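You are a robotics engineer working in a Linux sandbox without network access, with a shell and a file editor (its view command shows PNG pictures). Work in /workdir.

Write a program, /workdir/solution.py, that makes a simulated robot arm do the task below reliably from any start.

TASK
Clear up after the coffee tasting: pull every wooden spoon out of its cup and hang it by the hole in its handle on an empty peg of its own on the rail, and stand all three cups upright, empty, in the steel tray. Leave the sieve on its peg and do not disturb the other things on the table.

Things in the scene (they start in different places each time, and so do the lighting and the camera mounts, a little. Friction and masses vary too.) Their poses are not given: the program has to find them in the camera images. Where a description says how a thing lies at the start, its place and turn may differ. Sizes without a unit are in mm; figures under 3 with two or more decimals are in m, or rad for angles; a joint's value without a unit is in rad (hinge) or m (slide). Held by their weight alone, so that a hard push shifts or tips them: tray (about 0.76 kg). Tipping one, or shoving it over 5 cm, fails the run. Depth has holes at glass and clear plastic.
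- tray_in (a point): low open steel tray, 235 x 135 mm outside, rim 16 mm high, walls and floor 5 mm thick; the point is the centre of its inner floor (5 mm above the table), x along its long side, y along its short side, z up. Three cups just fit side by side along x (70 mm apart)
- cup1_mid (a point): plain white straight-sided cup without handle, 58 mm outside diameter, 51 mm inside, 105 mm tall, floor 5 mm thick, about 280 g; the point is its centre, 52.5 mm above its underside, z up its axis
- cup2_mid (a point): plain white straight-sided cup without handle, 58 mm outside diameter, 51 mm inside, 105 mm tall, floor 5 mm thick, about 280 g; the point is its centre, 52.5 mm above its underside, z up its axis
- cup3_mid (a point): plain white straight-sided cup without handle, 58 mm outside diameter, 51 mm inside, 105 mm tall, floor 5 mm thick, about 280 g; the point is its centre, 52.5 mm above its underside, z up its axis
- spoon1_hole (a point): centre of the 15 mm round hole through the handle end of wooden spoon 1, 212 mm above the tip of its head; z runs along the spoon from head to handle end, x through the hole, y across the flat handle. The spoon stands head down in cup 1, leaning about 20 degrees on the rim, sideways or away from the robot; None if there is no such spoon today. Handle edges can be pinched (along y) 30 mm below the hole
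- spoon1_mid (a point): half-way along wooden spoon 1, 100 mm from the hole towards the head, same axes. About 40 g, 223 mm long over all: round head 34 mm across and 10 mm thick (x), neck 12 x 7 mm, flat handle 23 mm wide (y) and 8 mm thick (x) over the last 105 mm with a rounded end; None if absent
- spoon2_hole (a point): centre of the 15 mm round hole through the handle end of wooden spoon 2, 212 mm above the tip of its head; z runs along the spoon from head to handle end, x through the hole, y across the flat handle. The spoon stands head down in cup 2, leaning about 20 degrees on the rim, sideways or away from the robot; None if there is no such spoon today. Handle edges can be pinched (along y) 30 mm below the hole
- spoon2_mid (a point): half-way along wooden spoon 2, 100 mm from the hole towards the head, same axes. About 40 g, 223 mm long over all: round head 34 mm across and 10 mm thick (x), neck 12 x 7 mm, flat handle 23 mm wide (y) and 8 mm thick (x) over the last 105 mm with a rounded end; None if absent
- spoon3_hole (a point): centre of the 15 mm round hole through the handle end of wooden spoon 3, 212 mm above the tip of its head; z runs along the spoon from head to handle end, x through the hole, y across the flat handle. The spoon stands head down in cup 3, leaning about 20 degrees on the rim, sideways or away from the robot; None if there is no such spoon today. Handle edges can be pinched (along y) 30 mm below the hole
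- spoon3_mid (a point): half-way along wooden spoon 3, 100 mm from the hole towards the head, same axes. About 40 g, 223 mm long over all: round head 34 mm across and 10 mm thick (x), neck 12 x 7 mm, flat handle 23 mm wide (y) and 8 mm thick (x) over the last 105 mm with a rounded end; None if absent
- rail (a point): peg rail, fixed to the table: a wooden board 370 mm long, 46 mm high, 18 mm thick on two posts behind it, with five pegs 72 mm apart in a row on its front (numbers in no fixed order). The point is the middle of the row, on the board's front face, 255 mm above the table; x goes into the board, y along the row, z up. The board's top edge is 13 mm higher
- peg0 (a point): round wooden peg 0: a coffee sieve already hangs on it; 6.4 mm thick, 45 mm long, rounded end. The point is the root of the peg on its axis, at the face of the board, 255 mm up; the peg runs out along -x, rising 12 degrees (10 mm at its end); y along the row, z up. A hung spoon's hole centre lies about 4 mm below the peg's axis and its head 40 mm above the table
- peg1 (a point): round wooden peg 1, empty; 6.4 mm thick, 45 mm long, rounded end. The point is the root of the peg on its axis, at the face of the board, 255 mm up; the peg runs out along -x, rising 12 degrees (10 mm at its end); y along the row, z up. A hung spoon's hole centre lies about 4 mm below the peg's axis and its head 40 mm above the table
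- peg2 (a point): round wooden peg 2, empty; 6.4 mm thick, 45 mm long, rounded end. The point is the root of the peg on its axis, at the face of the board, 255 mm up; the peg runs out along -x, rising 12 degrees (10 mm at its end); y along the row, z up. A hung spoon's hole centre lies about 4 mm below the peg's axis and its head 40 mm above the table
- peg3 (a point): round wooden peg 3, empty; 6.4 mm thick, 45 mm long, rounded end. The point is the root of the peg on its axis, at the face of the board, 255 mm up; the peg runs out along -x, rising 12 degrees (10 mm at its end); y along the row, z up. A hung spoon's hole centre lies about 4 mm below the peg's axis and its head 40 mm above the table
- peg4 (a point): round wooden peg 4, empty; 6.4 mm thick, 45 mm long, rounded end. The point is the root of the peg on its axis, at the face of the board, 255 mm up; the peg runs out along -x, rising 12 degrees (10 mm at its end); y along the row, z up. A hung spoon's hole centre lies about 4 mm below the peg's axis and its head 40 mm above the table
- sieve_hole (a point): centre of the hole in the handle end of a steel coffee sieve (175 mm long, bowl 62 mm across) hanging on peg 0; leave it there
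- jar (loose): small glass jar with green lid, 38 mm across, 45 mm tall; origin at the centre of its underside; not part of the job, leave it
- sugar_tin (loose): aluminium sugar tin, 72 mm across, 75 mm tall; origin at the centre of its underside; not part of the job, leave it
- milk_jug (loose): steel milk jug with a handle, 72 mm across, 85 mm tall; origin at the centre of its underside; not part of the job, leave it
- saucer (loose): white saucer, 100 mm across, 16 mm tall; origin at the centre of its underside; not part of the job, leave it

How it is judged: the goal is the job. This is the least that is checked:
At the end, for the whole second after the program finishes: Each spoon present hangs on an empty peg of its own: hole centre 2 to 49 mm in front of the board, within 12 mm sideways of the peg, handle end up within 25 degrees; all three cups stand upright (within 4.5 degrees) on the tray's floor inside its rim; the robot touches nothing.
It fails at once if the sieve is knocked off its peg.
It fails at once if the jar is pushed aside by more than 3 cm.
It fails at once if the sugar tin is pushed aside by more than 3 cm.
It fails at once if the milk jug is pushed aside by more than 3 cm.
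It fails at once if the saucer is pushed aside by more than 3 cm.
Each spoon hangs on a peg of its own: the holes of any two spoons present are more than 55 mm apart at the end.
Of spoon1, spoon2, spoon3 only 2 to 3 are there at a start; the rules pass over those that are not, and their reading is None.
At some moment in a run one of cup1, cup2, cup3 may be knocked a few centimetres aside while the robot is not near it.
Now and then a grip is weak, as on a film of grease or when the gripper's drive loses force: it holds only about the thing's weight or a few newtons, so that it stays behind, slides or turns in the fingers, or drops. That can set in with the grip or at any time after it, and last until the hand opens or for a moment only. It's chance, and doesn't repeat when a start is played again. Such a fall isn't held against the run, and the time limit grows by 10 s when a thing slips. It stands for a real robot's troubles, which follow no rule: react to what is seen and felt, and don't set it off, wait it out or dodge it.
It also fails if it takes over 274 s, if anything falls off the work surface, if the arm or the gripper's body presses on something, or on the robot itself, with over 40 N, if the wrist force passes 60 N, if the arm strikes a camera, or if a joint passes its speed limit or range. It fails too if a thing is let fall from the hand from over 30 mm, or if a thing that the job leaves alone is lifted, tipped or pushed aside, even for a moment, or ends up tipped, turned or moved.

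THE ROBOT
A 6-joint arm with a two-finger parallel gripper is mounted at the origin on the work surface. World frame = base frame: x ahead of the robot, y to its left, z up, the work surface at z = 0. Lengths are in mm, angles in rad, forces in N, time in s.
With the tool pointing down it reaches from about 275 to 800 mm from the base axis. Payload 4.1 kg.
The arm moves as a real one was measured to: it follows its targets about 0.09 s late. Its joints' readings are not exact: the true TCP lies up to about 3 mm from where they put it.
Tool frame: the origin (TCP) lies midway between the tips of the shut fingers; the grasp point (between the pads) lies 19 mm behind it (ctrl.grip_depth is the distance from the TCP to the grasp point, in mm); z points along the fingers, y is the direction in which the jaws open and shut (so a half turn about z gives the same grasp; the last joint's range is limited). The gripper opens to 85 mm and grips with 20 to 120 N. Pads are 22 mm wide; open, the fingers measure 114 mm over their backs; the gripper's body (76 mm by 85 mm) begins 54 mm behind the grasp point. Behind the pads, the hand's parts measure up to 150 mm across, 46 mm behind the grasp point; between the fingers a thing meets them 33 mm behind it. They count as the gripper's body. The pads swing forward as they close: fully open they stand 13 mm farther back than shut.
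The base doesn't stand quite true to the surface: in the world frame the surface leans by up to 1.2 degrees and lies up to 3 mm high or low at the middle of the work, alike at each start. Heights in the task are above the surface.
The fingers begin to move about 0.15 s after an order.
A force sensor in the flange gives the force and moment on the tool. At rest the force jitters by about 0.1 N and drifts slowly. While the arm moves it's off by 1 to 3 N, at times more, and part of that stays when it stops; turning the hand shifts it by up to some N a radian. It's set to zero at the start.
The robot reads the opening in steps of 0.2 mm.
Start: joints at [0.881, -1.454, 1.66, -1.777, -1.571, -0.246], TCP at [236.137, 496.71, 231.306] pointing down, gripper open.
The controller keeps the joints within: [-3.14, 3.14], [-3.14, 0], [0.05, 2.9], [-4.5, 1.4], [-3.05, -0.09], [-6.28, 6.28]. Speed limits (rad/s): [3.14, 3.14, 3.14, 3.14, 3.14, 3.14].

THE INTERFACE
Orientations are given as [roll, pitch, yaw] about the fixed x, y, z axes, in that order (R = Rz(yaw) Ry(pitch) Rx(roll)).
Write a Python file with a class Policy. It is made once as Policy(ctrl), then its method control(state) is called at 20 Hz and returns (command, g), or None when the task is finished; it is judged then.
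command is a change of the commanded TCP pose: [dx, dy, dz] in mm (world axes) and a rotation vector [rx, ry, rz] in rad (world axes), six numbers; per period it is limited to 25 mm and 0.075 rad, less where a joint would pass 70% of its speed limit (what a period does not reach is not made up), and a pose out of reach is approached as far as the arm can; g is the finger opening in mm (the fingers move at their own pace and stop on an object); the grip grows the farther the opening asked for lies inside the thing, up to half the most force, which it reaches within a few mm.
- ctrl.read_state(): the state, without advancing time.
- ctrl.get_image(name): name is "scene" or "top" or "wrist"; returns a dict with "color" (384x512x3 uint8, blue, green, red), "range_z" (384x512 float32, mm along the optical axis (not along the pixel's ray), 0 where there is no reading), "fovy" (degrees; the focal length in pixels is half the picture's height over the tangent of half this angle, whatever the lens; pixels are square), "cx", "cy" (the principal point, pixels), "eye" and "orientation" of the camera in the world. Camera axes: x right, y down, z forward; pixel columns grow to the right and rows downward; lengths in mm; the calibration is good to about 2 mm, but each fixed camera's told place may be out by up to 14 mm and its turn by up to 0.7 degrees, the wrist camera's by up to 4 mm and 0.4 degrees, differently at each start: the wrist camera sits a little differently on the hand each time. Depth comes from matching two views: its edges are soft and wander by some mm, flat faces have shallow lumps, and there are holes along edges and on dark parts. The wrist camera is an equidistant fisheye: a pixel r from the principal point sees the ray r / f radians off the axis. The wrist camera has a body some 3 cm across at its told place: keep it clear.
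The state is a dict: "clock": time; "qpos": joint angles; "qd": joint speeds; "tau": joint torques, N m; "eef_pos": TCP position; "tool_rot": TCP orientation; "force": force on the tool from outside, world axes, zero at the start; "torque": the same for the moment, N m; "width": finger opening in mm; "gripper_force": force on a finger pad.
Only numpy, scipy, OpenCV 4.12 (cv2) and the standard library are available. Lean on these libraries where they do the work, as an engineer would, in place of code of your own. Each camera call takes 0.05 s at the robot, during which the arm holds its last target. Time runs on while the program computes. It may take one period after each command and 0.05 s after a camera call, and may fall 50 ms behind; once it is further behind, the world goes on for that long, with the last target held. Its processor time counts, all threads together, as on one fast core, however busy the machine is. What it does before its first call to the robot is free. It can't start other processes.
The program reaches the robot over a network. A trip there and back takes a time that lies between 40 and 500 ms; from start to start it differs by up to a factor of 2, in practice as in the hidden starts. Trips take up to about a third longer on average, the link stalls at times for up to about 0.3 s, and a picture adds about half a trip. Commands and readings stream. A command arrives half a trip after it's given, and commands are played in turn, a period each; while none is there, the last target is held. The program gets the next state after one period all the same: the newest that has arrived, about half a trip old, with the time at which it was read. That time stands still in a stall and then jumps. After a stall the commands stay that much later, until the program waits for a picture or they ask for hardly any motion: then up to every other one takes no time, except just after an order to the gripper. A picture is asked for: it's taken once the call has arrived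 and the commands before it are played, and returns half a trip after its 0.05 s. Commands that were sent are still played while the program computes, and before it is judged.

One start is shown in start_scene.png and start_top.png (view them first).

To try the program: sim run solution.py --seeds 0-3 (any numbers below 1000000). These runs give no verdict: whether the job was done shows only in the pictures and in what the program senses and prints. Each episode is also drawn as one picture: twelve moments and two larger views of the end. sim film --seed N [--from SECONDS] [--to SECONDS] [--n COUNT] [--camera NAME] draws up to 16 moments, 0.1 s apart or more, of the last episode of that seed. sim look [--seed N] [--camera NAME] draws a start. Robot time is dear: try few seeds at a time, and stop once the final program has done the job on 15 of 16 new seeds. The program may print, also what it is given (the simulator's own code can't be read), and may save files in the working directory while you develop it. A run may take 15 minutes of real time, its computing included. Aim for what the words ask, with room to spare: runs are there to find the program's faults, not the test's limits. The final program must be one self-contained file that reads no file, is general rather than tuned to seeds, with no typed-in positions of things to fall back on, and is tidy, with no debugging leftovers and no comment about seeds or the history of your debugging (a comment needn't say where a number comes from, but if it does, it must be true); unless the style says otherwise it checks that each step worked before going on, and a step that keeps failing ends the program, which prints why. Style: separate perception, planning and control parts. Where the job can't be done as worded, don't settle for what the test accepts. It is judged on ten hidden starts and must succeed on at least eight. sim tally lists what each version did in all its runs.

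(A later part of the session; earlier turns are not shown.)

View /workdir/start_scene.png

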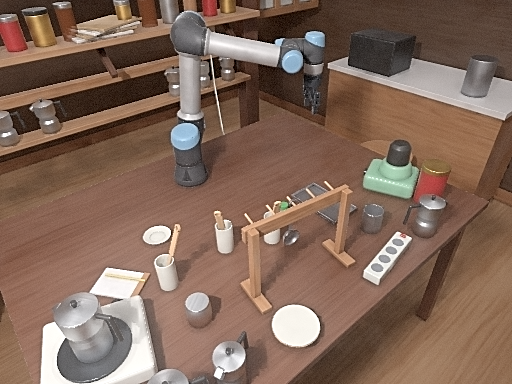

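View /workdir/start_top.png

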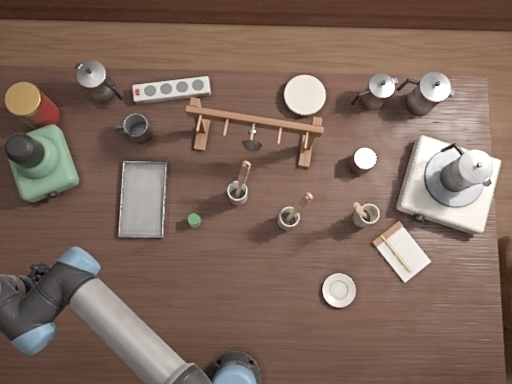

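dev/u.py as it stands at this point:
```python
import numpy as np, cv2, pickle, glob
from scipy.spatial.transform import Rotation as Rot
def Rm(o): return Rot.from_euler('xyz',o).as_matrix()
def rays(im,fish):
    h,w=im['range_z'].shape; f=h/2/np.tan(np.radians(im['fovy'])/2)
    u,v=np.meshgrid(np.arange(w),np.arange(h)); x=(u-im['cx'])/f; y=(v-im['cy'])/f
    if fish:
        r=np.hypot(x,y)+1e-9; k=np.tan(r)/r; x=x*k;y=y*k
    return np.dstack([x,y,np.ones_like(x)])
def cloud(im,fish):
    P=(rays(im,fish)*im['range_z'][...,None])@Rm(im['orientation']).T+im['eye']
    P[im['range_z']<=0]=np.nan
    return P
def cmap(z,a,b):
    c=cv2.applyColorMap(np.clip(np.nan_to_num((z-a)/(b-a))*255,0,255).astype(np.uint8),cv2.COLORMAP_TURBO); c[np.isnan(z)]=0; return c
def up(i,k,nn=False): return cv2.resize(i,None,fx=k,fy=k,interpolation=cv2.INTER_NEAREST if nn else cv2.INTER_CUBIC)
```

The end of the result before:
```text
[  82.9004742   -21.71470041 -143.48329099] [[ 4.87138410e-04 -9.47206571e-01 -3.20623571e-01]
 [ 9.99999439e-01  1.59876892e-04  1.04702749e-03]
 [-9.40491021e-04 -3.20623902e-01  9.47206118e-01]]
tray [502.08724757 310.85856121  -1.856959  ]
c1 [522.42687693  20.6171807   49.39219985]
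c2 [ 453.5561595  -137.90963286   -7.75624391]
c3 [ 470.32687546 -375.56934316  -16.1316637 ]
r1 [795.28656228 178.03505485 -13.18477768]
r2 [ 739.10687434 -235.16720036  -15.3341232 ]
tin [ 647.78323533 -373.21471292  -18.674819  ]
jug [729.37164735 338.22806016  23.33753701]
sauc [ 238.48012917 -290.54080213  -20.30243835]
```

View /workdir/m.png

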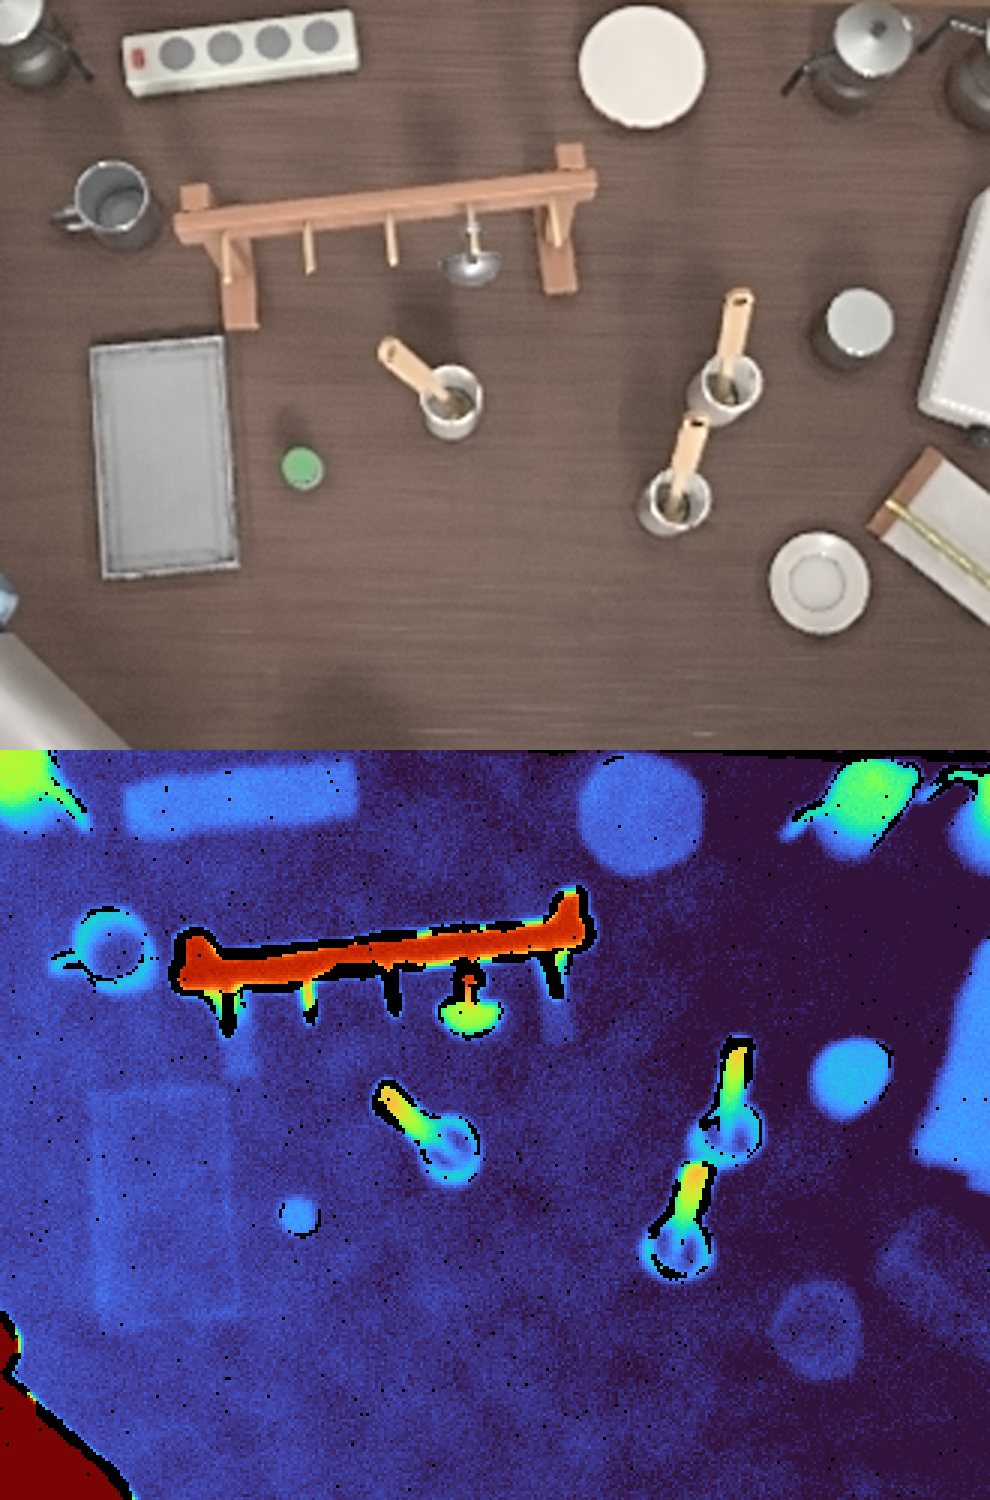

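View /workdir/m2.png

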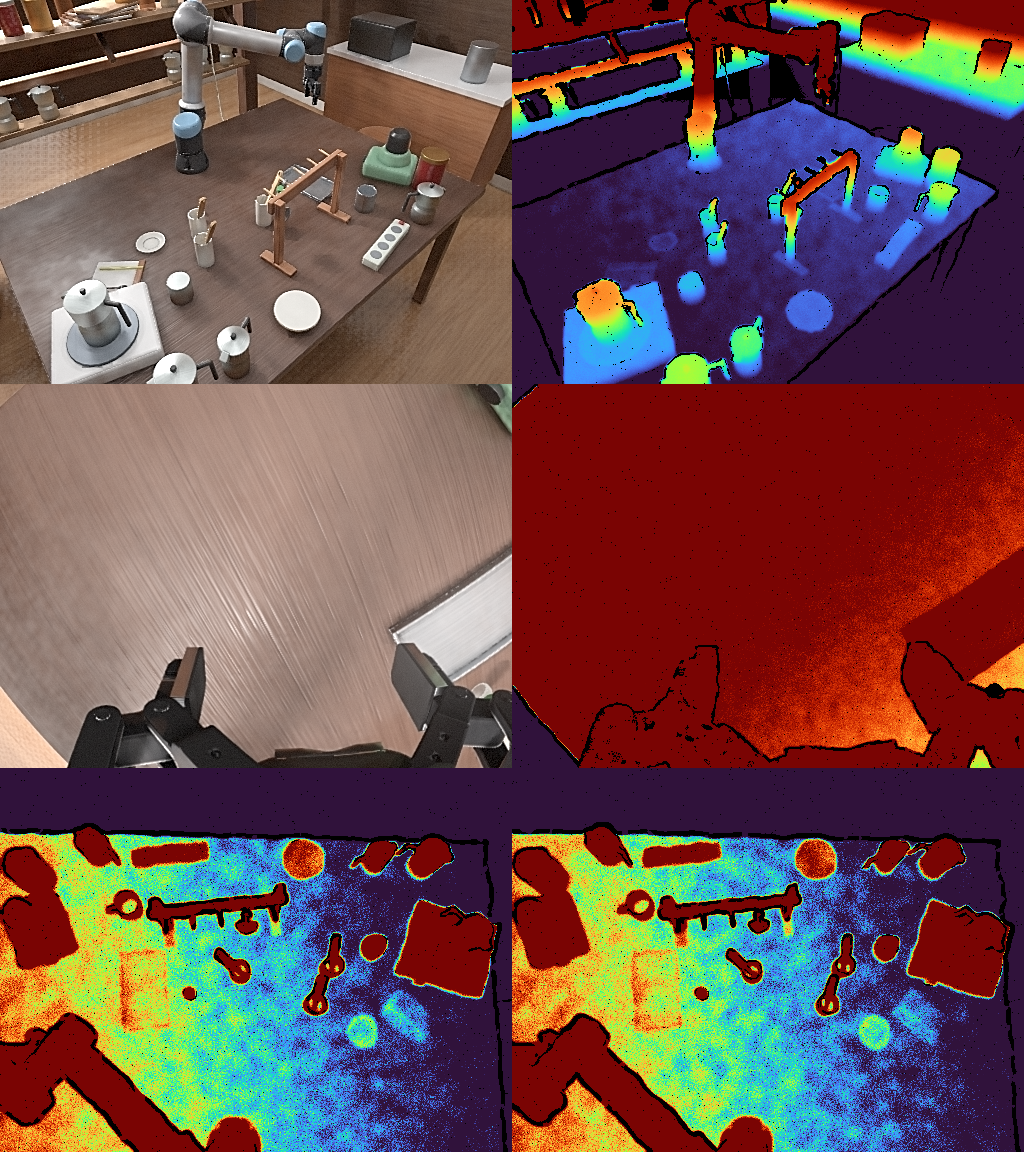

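```bash
cd /workdir; cat > dev/fk.py <<'E'
from u import *
def fk(q,L=0):
    d=[162.5,0,0,133.3,99.7,99.6];a=[0,-425,-392.2,0,0,0];al=[np.pi/2,0,0,np.pi/2,-np.pi/2,0]
    T=np.diag([-1.,-1,1,1]);o=[]
    for i in range(6):
        c,s,ca,sa=np.cos(q[i]),np.sin(q[i]),np.cos(al[i]),np.sin(al[i])
        T=T@np.array([[c,-s*ca,s*sa,a[i]*c],[s,c*ca,-c*sa,a[i]*s],[0,sa,ca,d[i]],[0,0,0,1]]);o.append(T)
    return o
if __name__=='__main__':
    d=pickle.load(open(sorted(glob.glob('../data/d0*'))[0],'rb'));st=d['st']
    o=fk(st['qpos']);np.set_printoptions(precision=3,suppress=True)
    for T in o: print(T[:3,3])
    print(o[-1][:3,:3].T@(st['eef_pos']-o[-1][:3,3]),o[-1][:3,:3].T@Rm(st['tool_rot']))
E
cd dev; python3 fk.py; cd ..
cat > dev/dump1.py <<'E'
import numpy as np, pickle, time, os
from scipy.spatial.transform import Rotation as Rot
def tool(yaw,tilt):
    return Rot.from_euler('z',yaw)*Rot.from_euler('y',-tilt)*Rot.from_euler('x',np.pi)
class Policy:
    def __init__(s, ctrl):
        s.c=ctrl; s.g=s.run(); s.w=85; s.log=[]
    def control(s, st):
        s.st=st; s.log.append((st,getattr(s,'p',None)))
        return next(s.g,None)
    def move(s,p,R):
        p=np.array(p,float);dp=p-s.p; rv=(R*s.R.inv()).as_rotvec()
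        T=max(np.linalg.norm(dp)/200,np.linalg.norm(rv)/0.7,0.4);n=int(T*20)+1
        t=np.linspace(0,1,n+1);u=t*t*(3-2*t)
        for du in np.diff(u):
            s.p=s.p+dp*du
            yield np.r_[dp*du,rv*du],s.w
        s.R=R
        for i in range(8): yield np.zeros(6),s.w
        print(round(s.st['clock'],2),s.st['eef_pos']-p,(Rot.from_euler('xyz',s.st['tool_rot'])*R.inv()).as_rotvec(),s.st['force'],s.st['qpos'].round(2))
    def run(s):
        s.p=s.st['eef_pos'].copy(); s.R=Rot.from_euler('xyz',s.st['tool_rot'])
        d={'top':s.c.get_image('top'),'scene':s.c.get_image('scene'),'w':[]}
        r=np.radians
        yield from s.move(s.p+[0,0,120],s.R)
        for p,y,t,w in [((430,270,350),0,19,85),((430,270,200),0,0,85),((400,0,400),0,19,85),((400,-250,400),0,19,85),((430,-250,300),0,19,40),((500,-50,330),0,50,23),((570,-50,290),0,50,0)]:
            s.w=w
            yield from s.move(p,tool(r(y),r(t)))
            im=s.c.get_image('wrist'); im['st']=s.st; d['w'].append(im)
        d['log']=s.log
        pickle.dump(d,open('/workdir/data/d1_%d.pkl'%int(d['top']['eye'][2]*10),'wb'))
E
time sim run dev/dump1.py --seeds 1-3; ls data
```

```text
[  0.    0.  162.5]
[ 31.658  38.367 584.579]
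[275.97  334.449 504.156]
[173.154 419.288 504.156]
[236.608 496.188 504.156]
[236.607 496.187 404.556]
[ -0.654  -0.272 173.259] [[ 0.  1.  0.]
 [-1.  0. -0.]
 [-0. -0.  1.]]
seed 1: ran (13.92 s)
  peaks (forces smoothed over 0.04 s; joint_speed as a share of its limit): {'wrist_N': 1.8, 'joint_speed': 0.35}
  printed:
    1.23 [ 0.00786594 -0.00567928  0.00548968] [ 1.61821940e-06 -1.68931320e-05  2.79216525e-11] [-0.05011985  0.44728806  0.05031542] [ 0.88 -1.47  1.37 -1.47 -1.57 -0.25]
    3.33 [ 0.0104824  -0.01351403 -0.00935495] [ 2.90560022e-06  2.72253327e-05 -4.17314536e-05] [-4.66536769  0.61241559 -0.36910906] [ 0.36 -1.74  1.75 -1.89 -1.68  0.34]
    4.67 [ 0.01367083 -0.00611891  0.00659271] [-2.19531017e-05 -2.30112356e-05 -2.16865015e-10] [-4.18255024 -0.43844275 -0.22963547] [ 0.29 -1.54  1.83 -1.87 -1.57  0.29]
    6.9 [ 0.00922372 -0.01666946  0.00627657] [ 1.45712035e-07 -8.04757247e-06 -4.62009075e-05] [-4.31807257  0.58661542 -0.62639338] [-0.45 -2.05  1.82 -1.64 -1.43 -0.42]
    8.74 [-0.00029639 -0.01203151 -0.0046931 ] [ 1.64938315e-05  6.81195460e-06 -1.73156935e-05] [-4.81283981  0.38320161 -0.52725845] [-1.02 -1.83  1.66 -1.58 -1.29 -0.99]
    9.82 [0.00718877 0.00434652 0.0034696 ] [ 2.55250034e-05 -1.87272343e-05 -9.79921754e-06] [-4.82504550e+00  4.52115125e-01  1.52743464e-03] [-0.96 -1.78  1.88 -1.87 -1.3  -0.93]
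    11.47 [ 0.00042599  0.02076959 -0.00933951] [3.47094498e-05 1.66477337e-05 2.97017691e-05] [-5.05850086 -0.82649249 -2.3906167 ] [-0.64 -2.03  2.3  -2.61 -1.09 -0.45]
    12.46 [ 0.01659446  0.02266737 -0.02632465] [6.93670779e-05 4.37405446e-05 4.66655509e-05] [-5.86222872 -0.00881521 -1.76339929] [-0.51 -1.75  2.25 -2.87 -1.18 -0.35]
seed 2: ran (14.21 s)
  peaks (forces smoothed over 0.04 s; joint_speed as a share of its limit): {'wrist_N': 2.66, 'joint_speed': 0.35}
  printed:
    1.4 [0.0335803  0.01077663 0.01385324] [ 6.15538184e-05 -1.96753536e-05 -2.40000558e-05] [-0.05027812 -0.17324374  0.33372081] [ 0.88 -1.47  1.37 -1.47 -1.57 -0.25]
    3.5 [ 0.02743373 -0.01126882 -0.00010115] [-2.44492954e-05 -1.84683187e-05 -1.80939682e-05] [-1.02527085 -1.19483046  0.36327285] [ 0.36 -1.74  1.75 -1.89 -1.68  0.34]
    4.73 [ 0.03788104 -0.017934   -0.05583314] [-7.61812492e-05  7.34218935e-05 -3.59976146e-05] [-0.75453376 -0.86446333  0.83947644] [ 0.29 -1.54  1.83 -1.87 -1.57  0.29]
    7.15 [ 0.01824637 -0.00417798  0.01806641] [ 1.31306943e-05 -5.04095742e-05 -3.77710336e-05] [-1.60266493 -0.44091936  0.17416292] [-0.45 -2.05  1.82 -1.64 -1.43 -0.42]
    8.99 [ 0.014582   -0.01451578  0.00144945] [ 3.42684651e-05 -1.95930212e-05 -4.64412427e-05] [-1.11546284 -1.00156077 -0.3187018 ] [-1.02 -1.83  1.66 -1.58 -1.29 -0.99]
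    10.1 [ 0.02003756  0.03473869 -0.03133968] [1.68456656e-04 5.90807710e-05 6.55697885e-05] [-1.53067951 -1.1634541  -0.35247329] [-0.96 -1.78  1.88 -1.87 -1.3  -0.93]
    11.74 [0.02352476 0.02647997 0.00705893] [ 2.00991713e-05 -1.73796555e-05  7.39868631e-05] [-1.82920451 -1.57592127 -0.45893666] [-0.64 -2.02  2.3  -2.61 -1.09 -0.45]
    12.72 [ 0.02261881  0.0155713  -0.02890318] [5.23239216e-05 2.91939545e-05 5.87319844e-05] [-1.55187719 -1.46763989 -0.23342673] [-0.51 -1.75  2.25 -2.87 -1.18 -0.35]
seed 3: ran (14.07 s)
  peaks (forces smoothed over 0.04 s; joint_speed as a share of its limit): {'wrist_N': 1.8, 'joint_speed': 0.35}
  printed:
    1.27 [0.01436004 0.00219073 0.00744625] [ 2.01298098e-05 -3.21681637e-05 -1.20001161e-05] [ 0.2180268  -0.1754644  -1.36215407] [ 0.88 -1.47  1.37 -1.47 -1.57 -0.25]
    3.37 [ 0.01696196 -0.02383436 -0.00935495] [-1.00073648e-06  2.72254097e-05 -5.43851775e-05] [ 0.10516833 -1.72563028 -0.31302683] [ 0.36 -1.74  1.75 -1.89 -1.68  0.34]
    4.69 [ 0.01933397 -0.02354107 -0.00048401] [-5.18718065e-05 -6.98364733e-06 -3.59997849e-05] [-0.2199878  -1.21863683  0.16178934] [ 0.29 -1.54  1.83 -1.87 -1.57  0.29]
    6.95 [ 0.00610799 -0.00558138 -0.00066371] [ 7.95953562e-06 -8.04765580e-06 -4.48933219e-05] [-0.22277773 -0.93174034 -0.31292726] [-0.45 -2.05  1.82 -1.64 -1.43 -0.42]
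    8.8 [ 0.00462273 -0.035733   -0.01383648] [ 2.35269107e-05  1.05875467e-05 -9.95227242e-05] [ 0.21368377 -0.55109741 -0.63910399] [-1.02 -1.83  1.66 -1.58 -1.29 -0.99]
    9.93 [ 0.0079139  -0.00370718 -0.02369867] [ 3.84295121e-05  3.08890694e-05 -1.61666498e-05] [-0.12206565 -1.86213454  0.2712035 ] [-0.96 -1.78  1.88 -1.87 -1.3  -0.93]
    11.58 [0.01038665 0.04639425 0.00247839] [ 3.22332296e-05 -3.36050188e-06  1.01984650e-04] [-0.96312522 -1.42062887 -0.35069375] [-0.64 -2.03  2.3  -2.61 -1.09 -0.45]
    12.59 [ 0.01500436  0.00940563 -0.03540175] [3.64837205e-05 5.19403057e-05 3.28149719e-05] [-0.83197771 -1.28920946 -0.18862687] [-0.51 -1.75  2.25 -2.87 -1.18 -0.35]
seed 1 drawn, picture: /workdir/pics/film_5_1.png
seed 2 drawn, picture: /workdir/pics/film_5_2.png
seed 3 drawn, picture: /workdir/pics/film_5_3.png
3 run
d0_1799217327615.pkl
d0_1799217329420.pkl
d1_15813.pkl
d1_15909.pkl
d1_16219.pkl

real	0m29.672s
user	0m0.033s
sys	0m0.012s
```

```bash
cd /workdir/dev; cat > v1.py <<'E'
from u import *
import sys
d=pickle.load(open(sorted(glob.glob('../data/d1*'))[int(sys.argv[1])],'rb'))
rows=[]
for im in d['w']:
    W=cloud(im,1)
    m=np.abs(W[...,2])<25
    Q=W[m][::7]
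    for thr in (10,5,3,2,2):
        c=np.linalg.lstsq(np.c_[Q[:,:2]-[500,0],np.ones(len(Q))],Q[:,2],rcond=None)[0]
        e=Q[:,2]-np.c_[Q[:,:2]-[500,0],np.ones(len(Q))]@c;Q=Q[abs(e)<thr]
    print(np.degrees(c[:2]),c[2],e.std())
    H=W[...,2]-(W[...,:2]-[500,0])@c[:2]-c[2]
    rows.append(np.hstack([im['color'],cmap(H,-10,290),cmap(H,-8,20)]))
cv2.imwrite('../m.png',np.vstack(rows[:4]));cv2.imwrite('../m2.png',np.vstack(rows[4:]))
E
python3 v1.py 1; python3 v1.py 2; python3 v1.py 0
```

View /workdir/m.png

View /workdir/m2.png

```text
[-0.26450181  0.82659007] 0.7696370211756526 0.8480733925773002
[-0.2552315   0.91381027] 1.271005619139894 0.731884675782081
[-0.20979247  0.73659829] 0.03549661551168124 0.8928142884863903
[-0.20005511  0.64898144] -1.5024094004249577 0.8961064872545769
[-0.19587321  0.65410165] -1.4341390596878667 0.8201896710711476
[-0.2772791   0.65972809] -1.3058295769275625 0.8898289657621666
[-0.24019968  0.67201843] -1.5908468394050268 0.8564295380396671
[-0.38504186  1.12277008] 1.4666512192288985 0.854067056750109
[-0.36714925  1.28120724] 0.8786170427669642 0.7274666811421295
[-0.32463491  1.03675015] 1.9914900695427677 0.8861561023117684
[-0.31281367  0.93978486] 1.7449057233050376 0.8910137930299441
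[-0.31398652  0.94953336] 2.018038600672546 0.8243090296819485
[-0.41770655  0.76422671] 1.9809978774814148 0.9000234449144817
[-0.33932861  0.77069056] 1.70046259817859 0.8760827249914666
[-0.38752985  1.00884127] 1.592502927560482 0.8561360817132978
[-0.37559843  1.20128976] 0.9799603762524259 0.7338433091966423
[-0.32101258  0.91885546] 1.7116459295393849 0.8865607808272685
[-0.31615969  0.83027205] 1.0025468245001512 0.8902336409728486
[-0.30566007  0.83829478] 1.0370225525587111 0.8176286259723701
[-0.37748661  0.64020181] 0.7570823338896441 0.9017075578061172
[-0.32715147  0.64750792] 0.5225089300320607 0.8572459431557107
```

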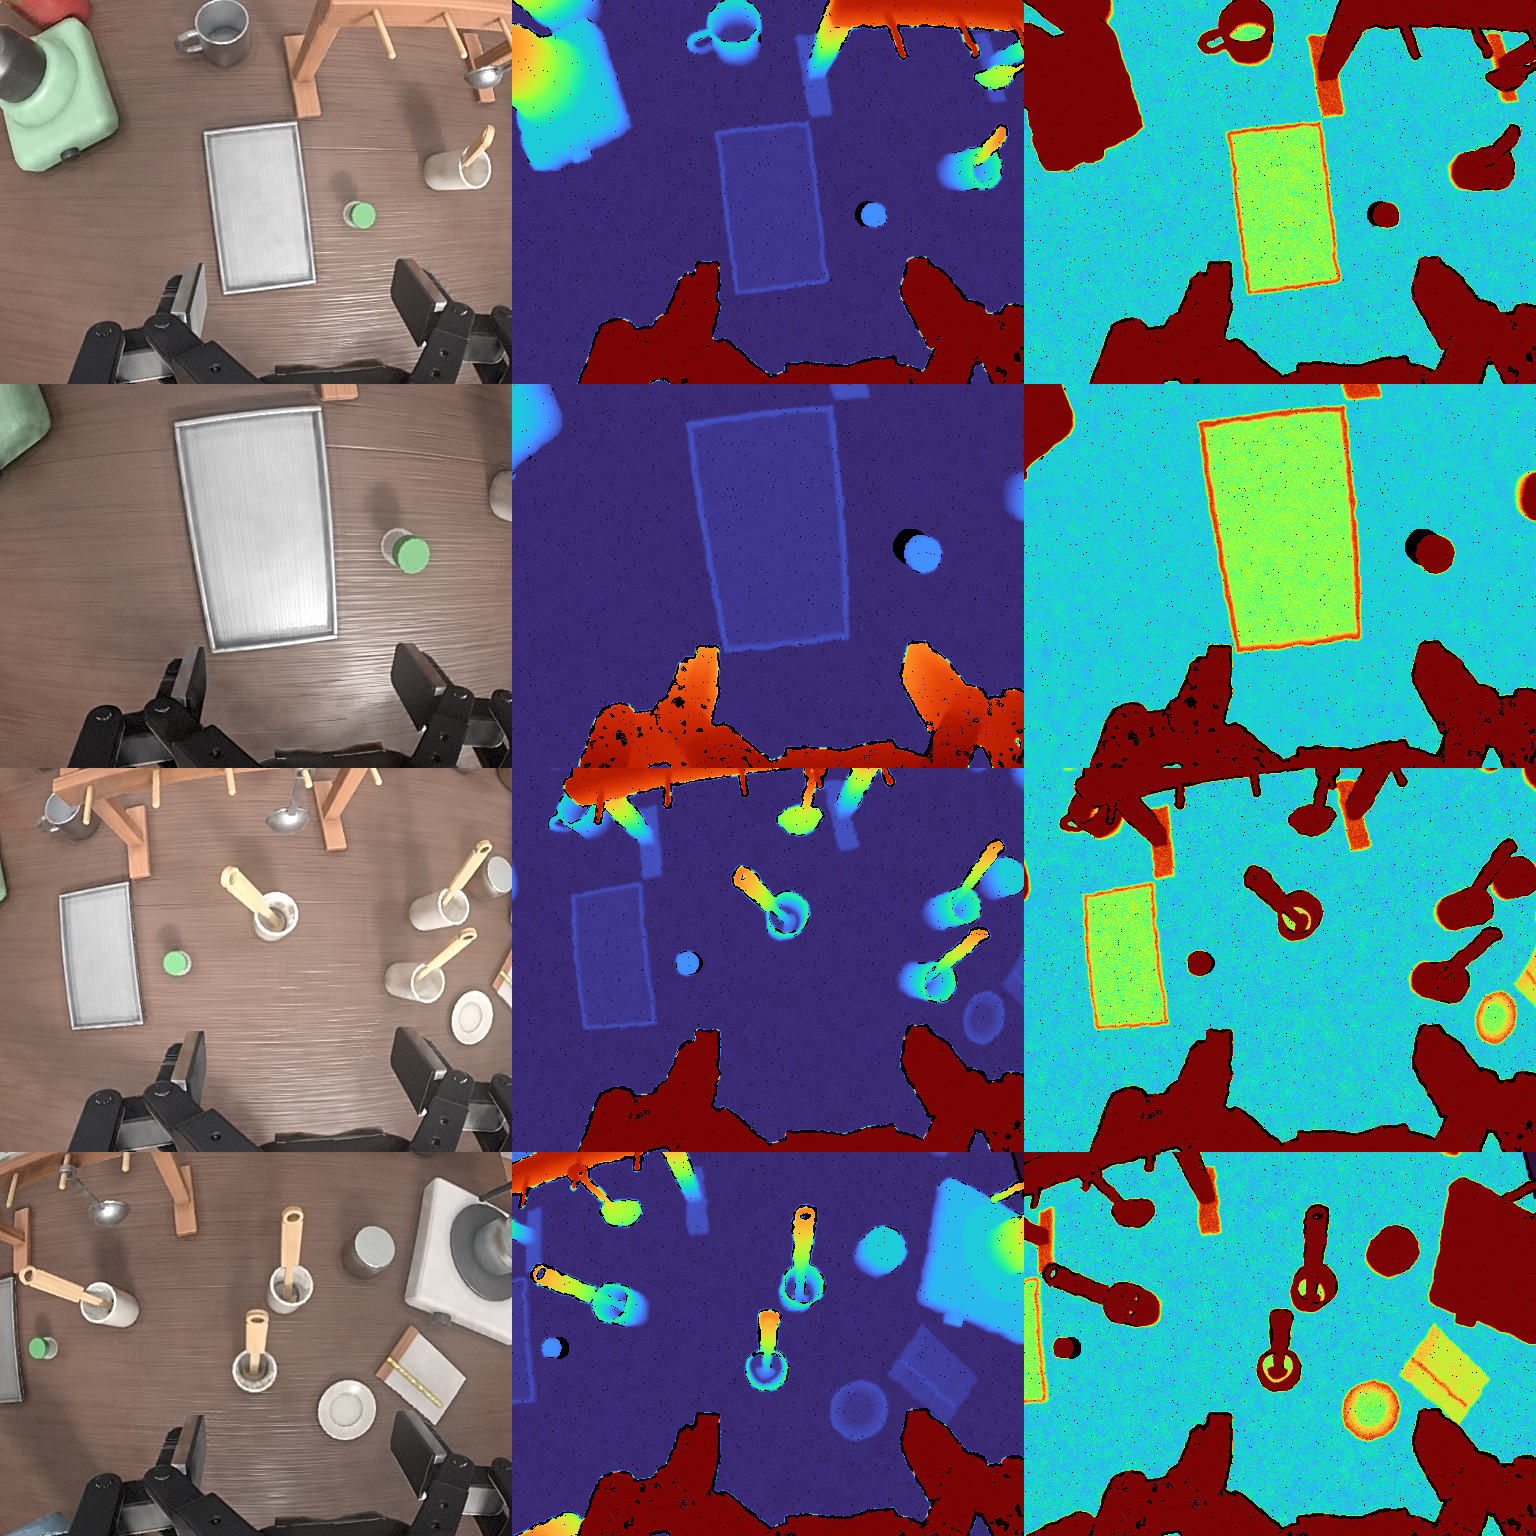

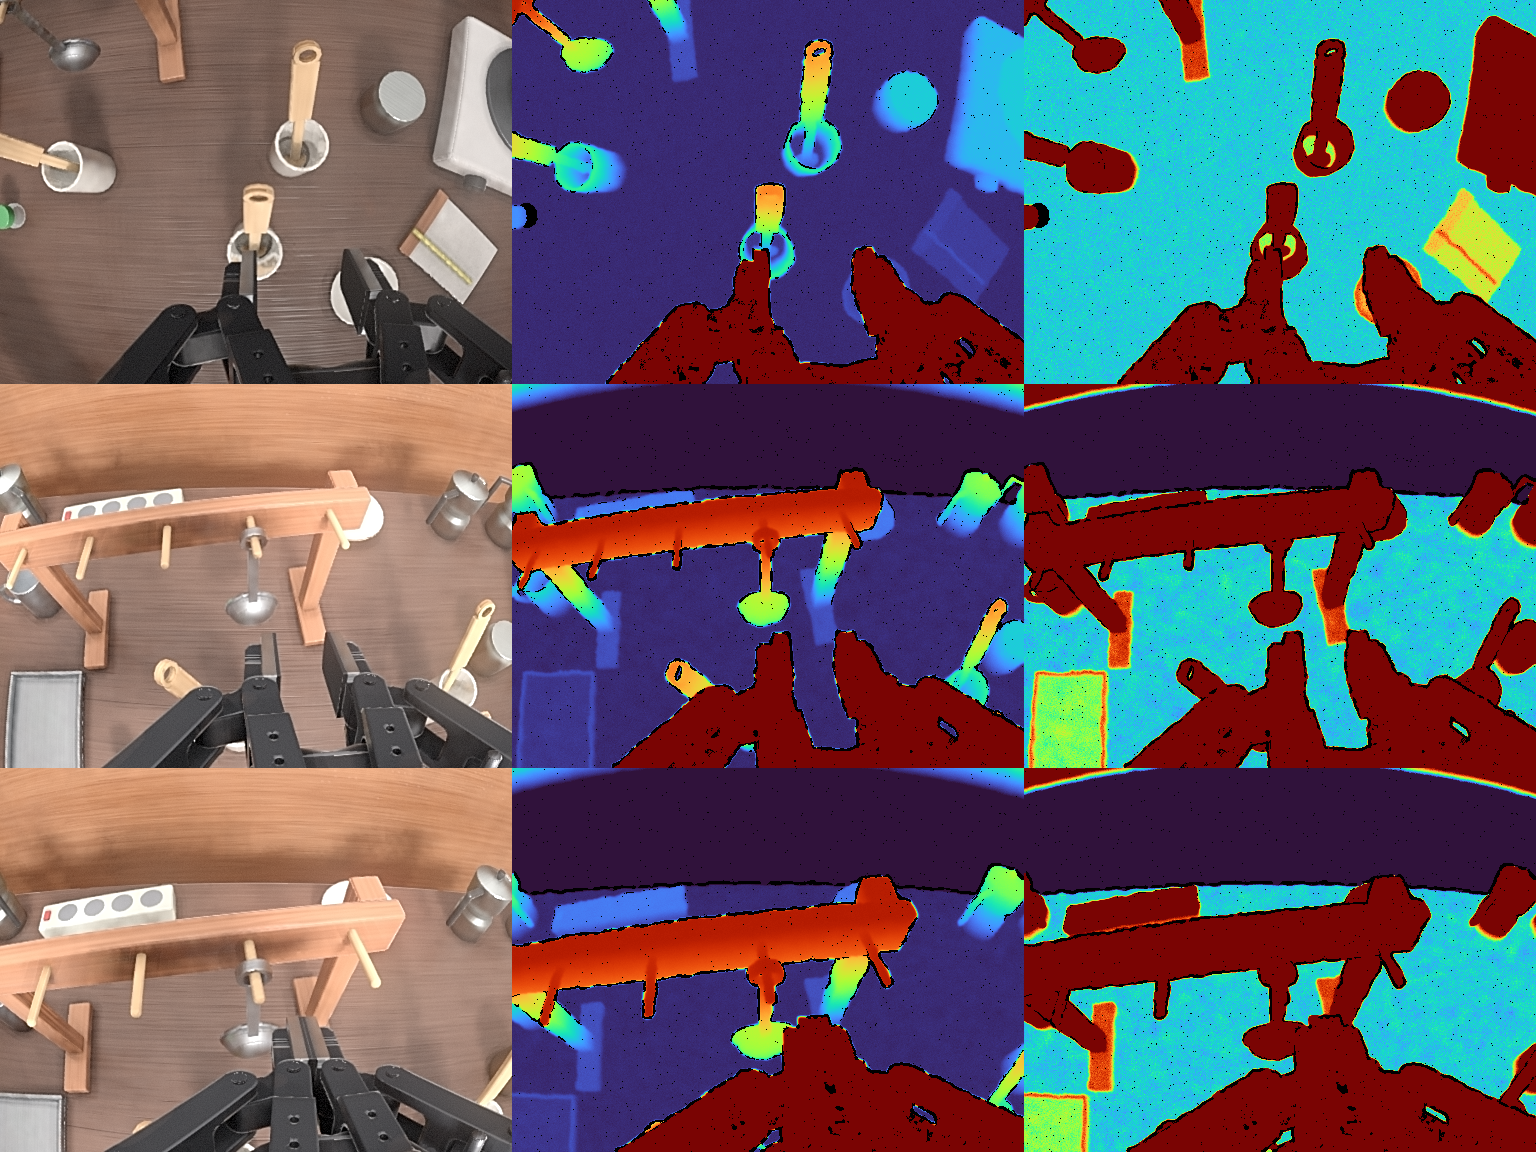

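```bash
cd /workdir/dev; cat >> u.py <<'E'
def scat(P,C,lim,k=4):
    w=int((lim[1]-lim[0])*k);h=int((lim[3]-lim[2])*k);im=np.full((h,w,3),40,np.uint8)
    for a in range(int(np.ceil(lim[0]/10))*10,int(lim[1]),10): im[:,int((a-lim[0])*k)]=70 if a%50 else 110
    for a in range(int(np.ceil(lim[2]/10))*10,int(lim[3]),10): im[h-1-int((a-lim[2])*k)]=70 if a%50 else 110
    for p,c in zip(P,C): cv2.circle(im,(int((p[0]-lim[0])*k),h-1-int((p[1]-lim[2])*k)),1,[int(x) for x in c],-1)
    return im
def tile(ims,n):
    h=max(i.shape[0] for i in ims);w=max(i.shape[1] for i in ims)
    ims=[cv2.copyMakeBorder(i,0,h-i.shape[0],0,w-i.shape[1],0) for i in ims]
    while len(ims)%n: ims.append(ims[0]*0)
    return np.vstack([np.hstack(ims[i:i+n]) for i in range(0,len(ims),n)])
E
cat > v2.py <<'E'
from u import *
d=pickle.load(open(sorted(glob.glob('../data/d1*'))[0],'rb'))
o=[]
for i in (2,3,4):
    im=d['w'][i];W=cloud(im,1).reshape(-1,3);C=im['color'].reshape(-1,3)
    m=(abs(W[:,0]-540)<70)&(abs(W[:,1]+280)<50)&(W[:,2]>10)&(W[:,2]<230)
    o+= [scat(W[m][:,[0,2]],C[m],(470,610,0,230),3)]
    m&=(W[:,2]>85)
    o+= [scat(W[m][:,[0,1]],C[m],(470,610,-340,-220),3)]
cv2.imwrite('../m.png',tile(o[::2]+o[1::2],3))
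im=d['w'][6];W=cloud(im,1).reshape(-1,3);C=im['color'].reshape(-1,3)
m=(W[:,0]>600)&(W[:,0]<760)&(W[:,2]>225)&(abs(W[:,1])<260)
a=scat(W[m][:,[1,0]],C[m],(-180,200,600,760),4)
yaw=np.radians(7.3);x=W[:,0]*np.cos(yaw)+W[:,1]*np.sin(yaw)
m=(W[:,0]>600)&(W[:,0]<800)&(W[:,2]>60)&(abs(W[:,1])<150)
b=scat(np.c_[x,W[:,2]][m],C[m],(600,760,80,290),4)
cv2.imwrite('../m2.png',np.vstack([a,cv2.copyMakeBorder(b,0,0,0,a.shape[1]-b.shape[1],0)]))
np.set_printoptions(precision=2,suppress=True,linewidth=200)
for st,p in d['log'][20:130:2]: print(round(st['clock'],2),st['eef_pos']-p,st['force'],st['torque'],st['width'])
E
python3 v2.py
```

View /workdir/m.png

View /workdir/m2.png

```text
1.23 [ 0.01 -0.01  0.01] [-0.05  0.45  0.05] [ 0.02 -0.01  0.  ] 85.0
1.32 [-1.9   2.24  0.03] [-0.07  0.6   0.25] [0.03 0.01 0.  ] 85.0
1.43 [-6.26  7.34 -0.05] [ 0.16  1.38 -0.07] [0.09 0.04 0.02] 85.0
1.52 [-10.97  12.89   0.02] [-0.01  1.12  0.24] [ 0.07  0.07 -0.  ] 85.0
1.62 [-15.06  17.71   0.04] [-0.78  1.26 -0.12] [0.04 0.06 0.01] 85.0
1.73 [-18.35  21.6    0.1 ] [-1.17  0.57 -0.02] [ 0.02  0.09 -0.  ] 85.0
1.82 [-20.94  24.67   0.14] [-1.    0.89  0.9 ] [-0.02  0.13  0.02] 85.0
1.93 [-22.83  26.9    0.18] [-0.38  0.44  0.57] [-0.02  0.15  0.02] 85.0
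2.02 [-24.05  28.36   0.2 ] [-1.34 -0.05 -0.4 ] [-0.06  0.19  0.  ] 85.0
2.12 [-24.59  29.     0.22] [-2.53  0.51  0.03] [-0.06  0.22  0.01] 85.0
2.23 [-24.46  28.84   0.22] [-0.58  0.88 -0.11] [-0.09  0.28  0.02] 85.0
2.33 [-23.64  27.88   0.21] [-2.57 -0.42 -0.02] [-0.11  0.32 -0.01] 85.0
2.42 [-23.47  27.67   0.21] [-3.16 -1.24  0.63] [-0.1   0.35 -0.  ] 85.0
2.52 [-19.94  23.5    0.17] [-3.76  0.22  0.29] [-0.09  0.39 -0.  ] 85.0
2.62 [-17.08  20.1    0.13] [-3.81  0.32  0.25] [-0.08  0.42 -0.02] 85.0
2.73 [-13.52  15.89   0.11] [-4.17 -1.2  -0.76] [-0.05  0.46 -0.01] 85.0
2.83 [-9.28 10.88  0.05] [-4.05 -0.44 -0.33] [-0.08  0.47 -0.02] 85.0
2.92 [-4.78  5.62  0.05] [-4.85 -0.55 -1.16] [-0.05  0.5  -0.02] 85.0
3.02 [-0.79  0.88 -0.03] [-3.95 -0.5  -0.08] [-0.06  0.49 -0.02] 85.0
3.12 [-0.04  0.02 -0.02] [-4.74  0.46 -0.37] [-0.01  0.53  0.  ] 85.0
3.23 [ 0.01 -0.03  0.  ] [-4.45  0.45 -0.53] [-0.01  0.53 -0.01] 85.0
3.33 [ 0.01 -0.01 -0.01] [-4.67  0.61 -0.37] [-0.01  0.54 -0.  ] 85.0
3.57 [-0.01  0.01  6.4 ] [-4.92  0.51 -0.4 ] [ 0.02  0.53 -0.01] 85.0
3.67 [ 0.03  0.07 19.82] [-5.43  0.42  0.64] [ 0.    0.51 -0.  ] 85.0
3.77 [ 0.02  0.11 30.69] [-5.01  1.2  -0.21] [0.   0.48 0.01] 85.0
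3.87 [ 0.08  0.12 36.7 ] [-5.12  0.25 -0.21] [ 0.    0.42 -0.  ] 85.0
3.97 [ 0.15  0.09 37.87] [-4.77  0.29 -1.63] [ 0.    0.32 -0.01] 85.0
4.07 [ 0.16  0.06 34.22] [-3.48  1.4  -0.2 ] [ 0.    0.21 -0.01] 85.0
4.16 [ 0.12 -0.01 27.66] [-3.44  0.19 -0.08] [ 0.    0.11 -0.  ] 85.0
4.27 [ 0.06 -0.07 12.44] [-3.1   0.02 -0.84] [-0.    0.01 -0.01] 85.0
4.37 [-0.04 -0.14  1.81] [-3.55 -0.03 -0.89] [-0.   -0.04 -0.03] 85.0
4.47 [ 0.01 -0.07 -0.08] [-4.01 -0.12 -0.53] [ 0.01  0.02 -0.03] 85.0
4.58 [ 0.01 -0.02 -0.05] [-3.7  -0.27 -0.23] [ 0.01  0.02 -0.02] 85.0
4.67 [ 0.01 -0.01  0.01] [-4.18 -0.44 -0.23] [ 0.01  0.02 -0.02] 85.0
4.9 [ 0.3   2.64 -1.94] [-4.23 -0.03 -0.18] [ 0.01  0.02 -0.03] 85.0
5.0 [ 0.9   8.54 -6.41] [-4.29 -0.09 -0.37] [ 0.07  0.   -0.02] 85.0
5.1 [  1.56  14.74 -11.14] [-3.21  1.68 -0.68] [ 0.07 -0.02 -0.  ] 85.0
5.2 [  2.21  19.98 -14.94] [-3.53  1.23 -0.44] [ 0.07  0.04 -0.01] 85.0
5.3 [  2.74  24.3  -18.08] [-4.23  0.25 -0.04] [ 0.06  0.07 -0.03] 85.0
5.39 [  3.44  30.2  -22.35] [-4.09  0.52 -1.21] [ 0.07  0.09 -0.01] 85.0
5.51 [  3.5   30.12 -22.33] [-3.76  0.67 -0.28] [ 0.04  0.15 -0.01] 85.0
5.6 [  3.91  33.63 -24.87] [-4.84  1.57 -1.09] [ 0.03  0.21 -0.01] 85.0
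5.69 [  4.26  36.34 -26.84] [-4.22 -0.02 -0.99] [ 0.01  0.23 -0.02] 85.0
5.8 [  4.02  34.19 -25.26] [-3.83  0.09 -1.05] [ 0.01  0.29 -0.02] 85.0
5.9 [  3.9   33.02 -24.4 ] [-5.12  0.92 -0.64] [-0.01  0.34  0.  ] 85.0
6.0 [  3.66  30.93 -22.82] [-5.4  -1.05 -0.1 ] [-0.03  0.4  -0.02] 85.0
6.1 [  3.28  27.86 -20.54] [-4.97  0.51 -0.89] [-0.02  0.42 -0.02] 85.0
6.2 [  2.8   23.83 -17.58] [-5.43  0.97 -0.01] [-0.04  0.45 -0.02] 85.0
6.3 [  2.2   18.84 -13.91] [-4.47 -0.04 -1.  ] [-0.05  0.49 -0.01] 85.0
6.39 [  1.63  13.88 -10.24] [-5.34  0.42  0.07] [-0.05  0.5  -0.03] 85.0
6.49 [ 0.79  6.61 -4.87] [-3.88 -0.96 -0.98] [-0.06  0.53 -0.03] 85.0
6.6 [ 0.15  1.01 -0.74] [-4.15 -0.01 -0.76] [-0.07  0.53 -0.04] 85.0
6.7 [ 0.03 -0.03 -0.  ] [-4.4   0.3  -0.52] [-0.01  0.52 -0.02] 85.0
6.8 [ 0.01 -0.04  0.01] [-4.28  0.61 -0.88] [-0.01  0.54  0.01] 85.0
6.9 [ 0.01 -0.02  0.01] [-4.32  0.59 -0.63] [0.02 0.53 0.  ] 85.0
```

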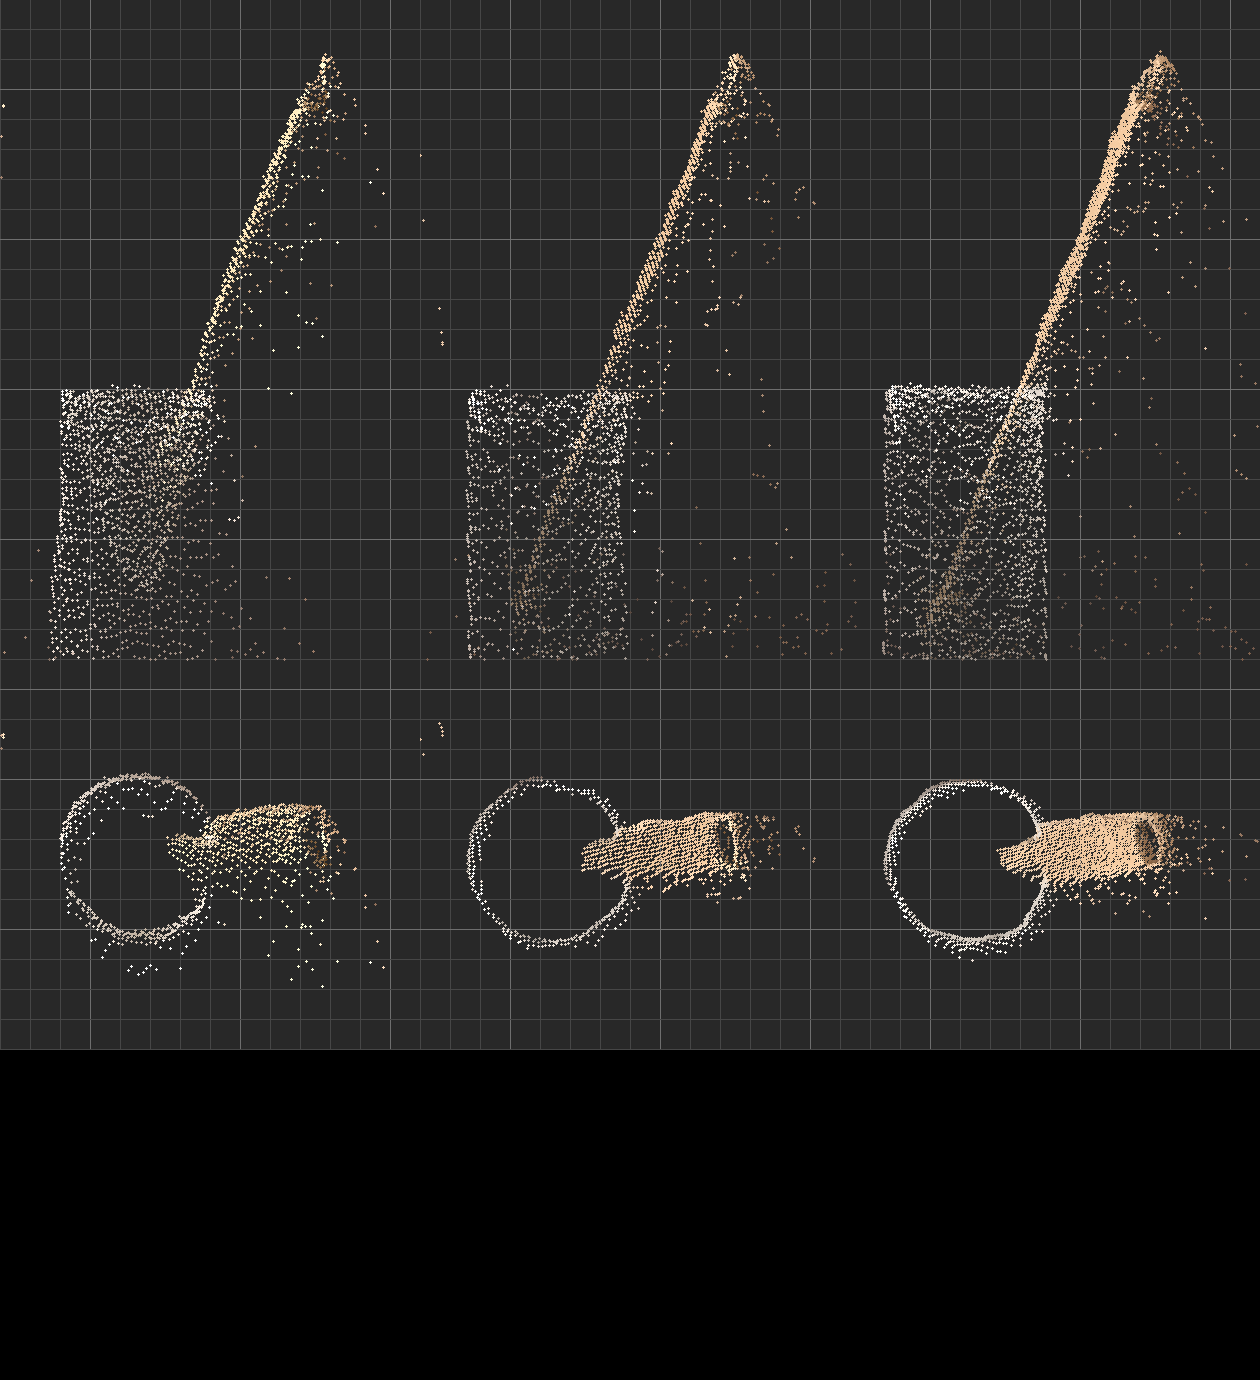

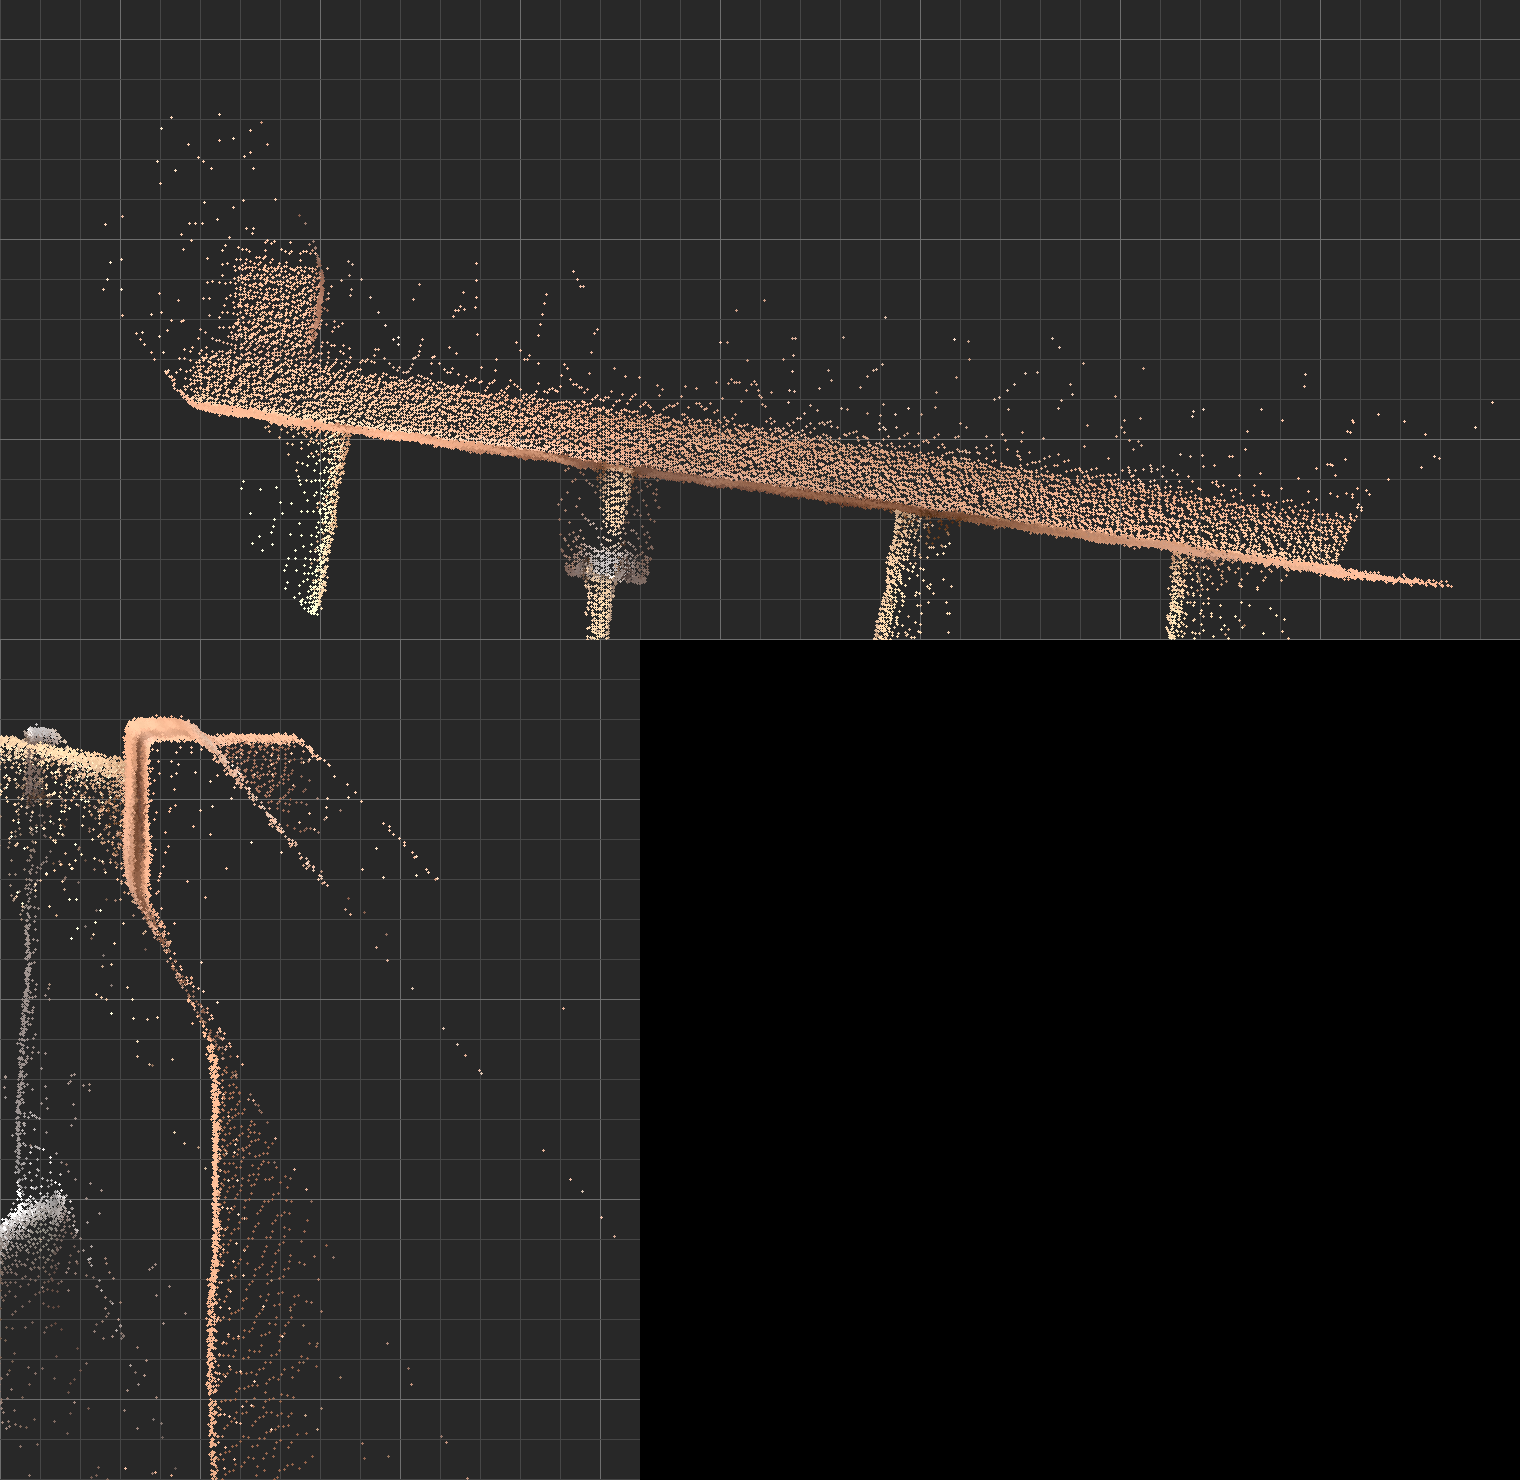

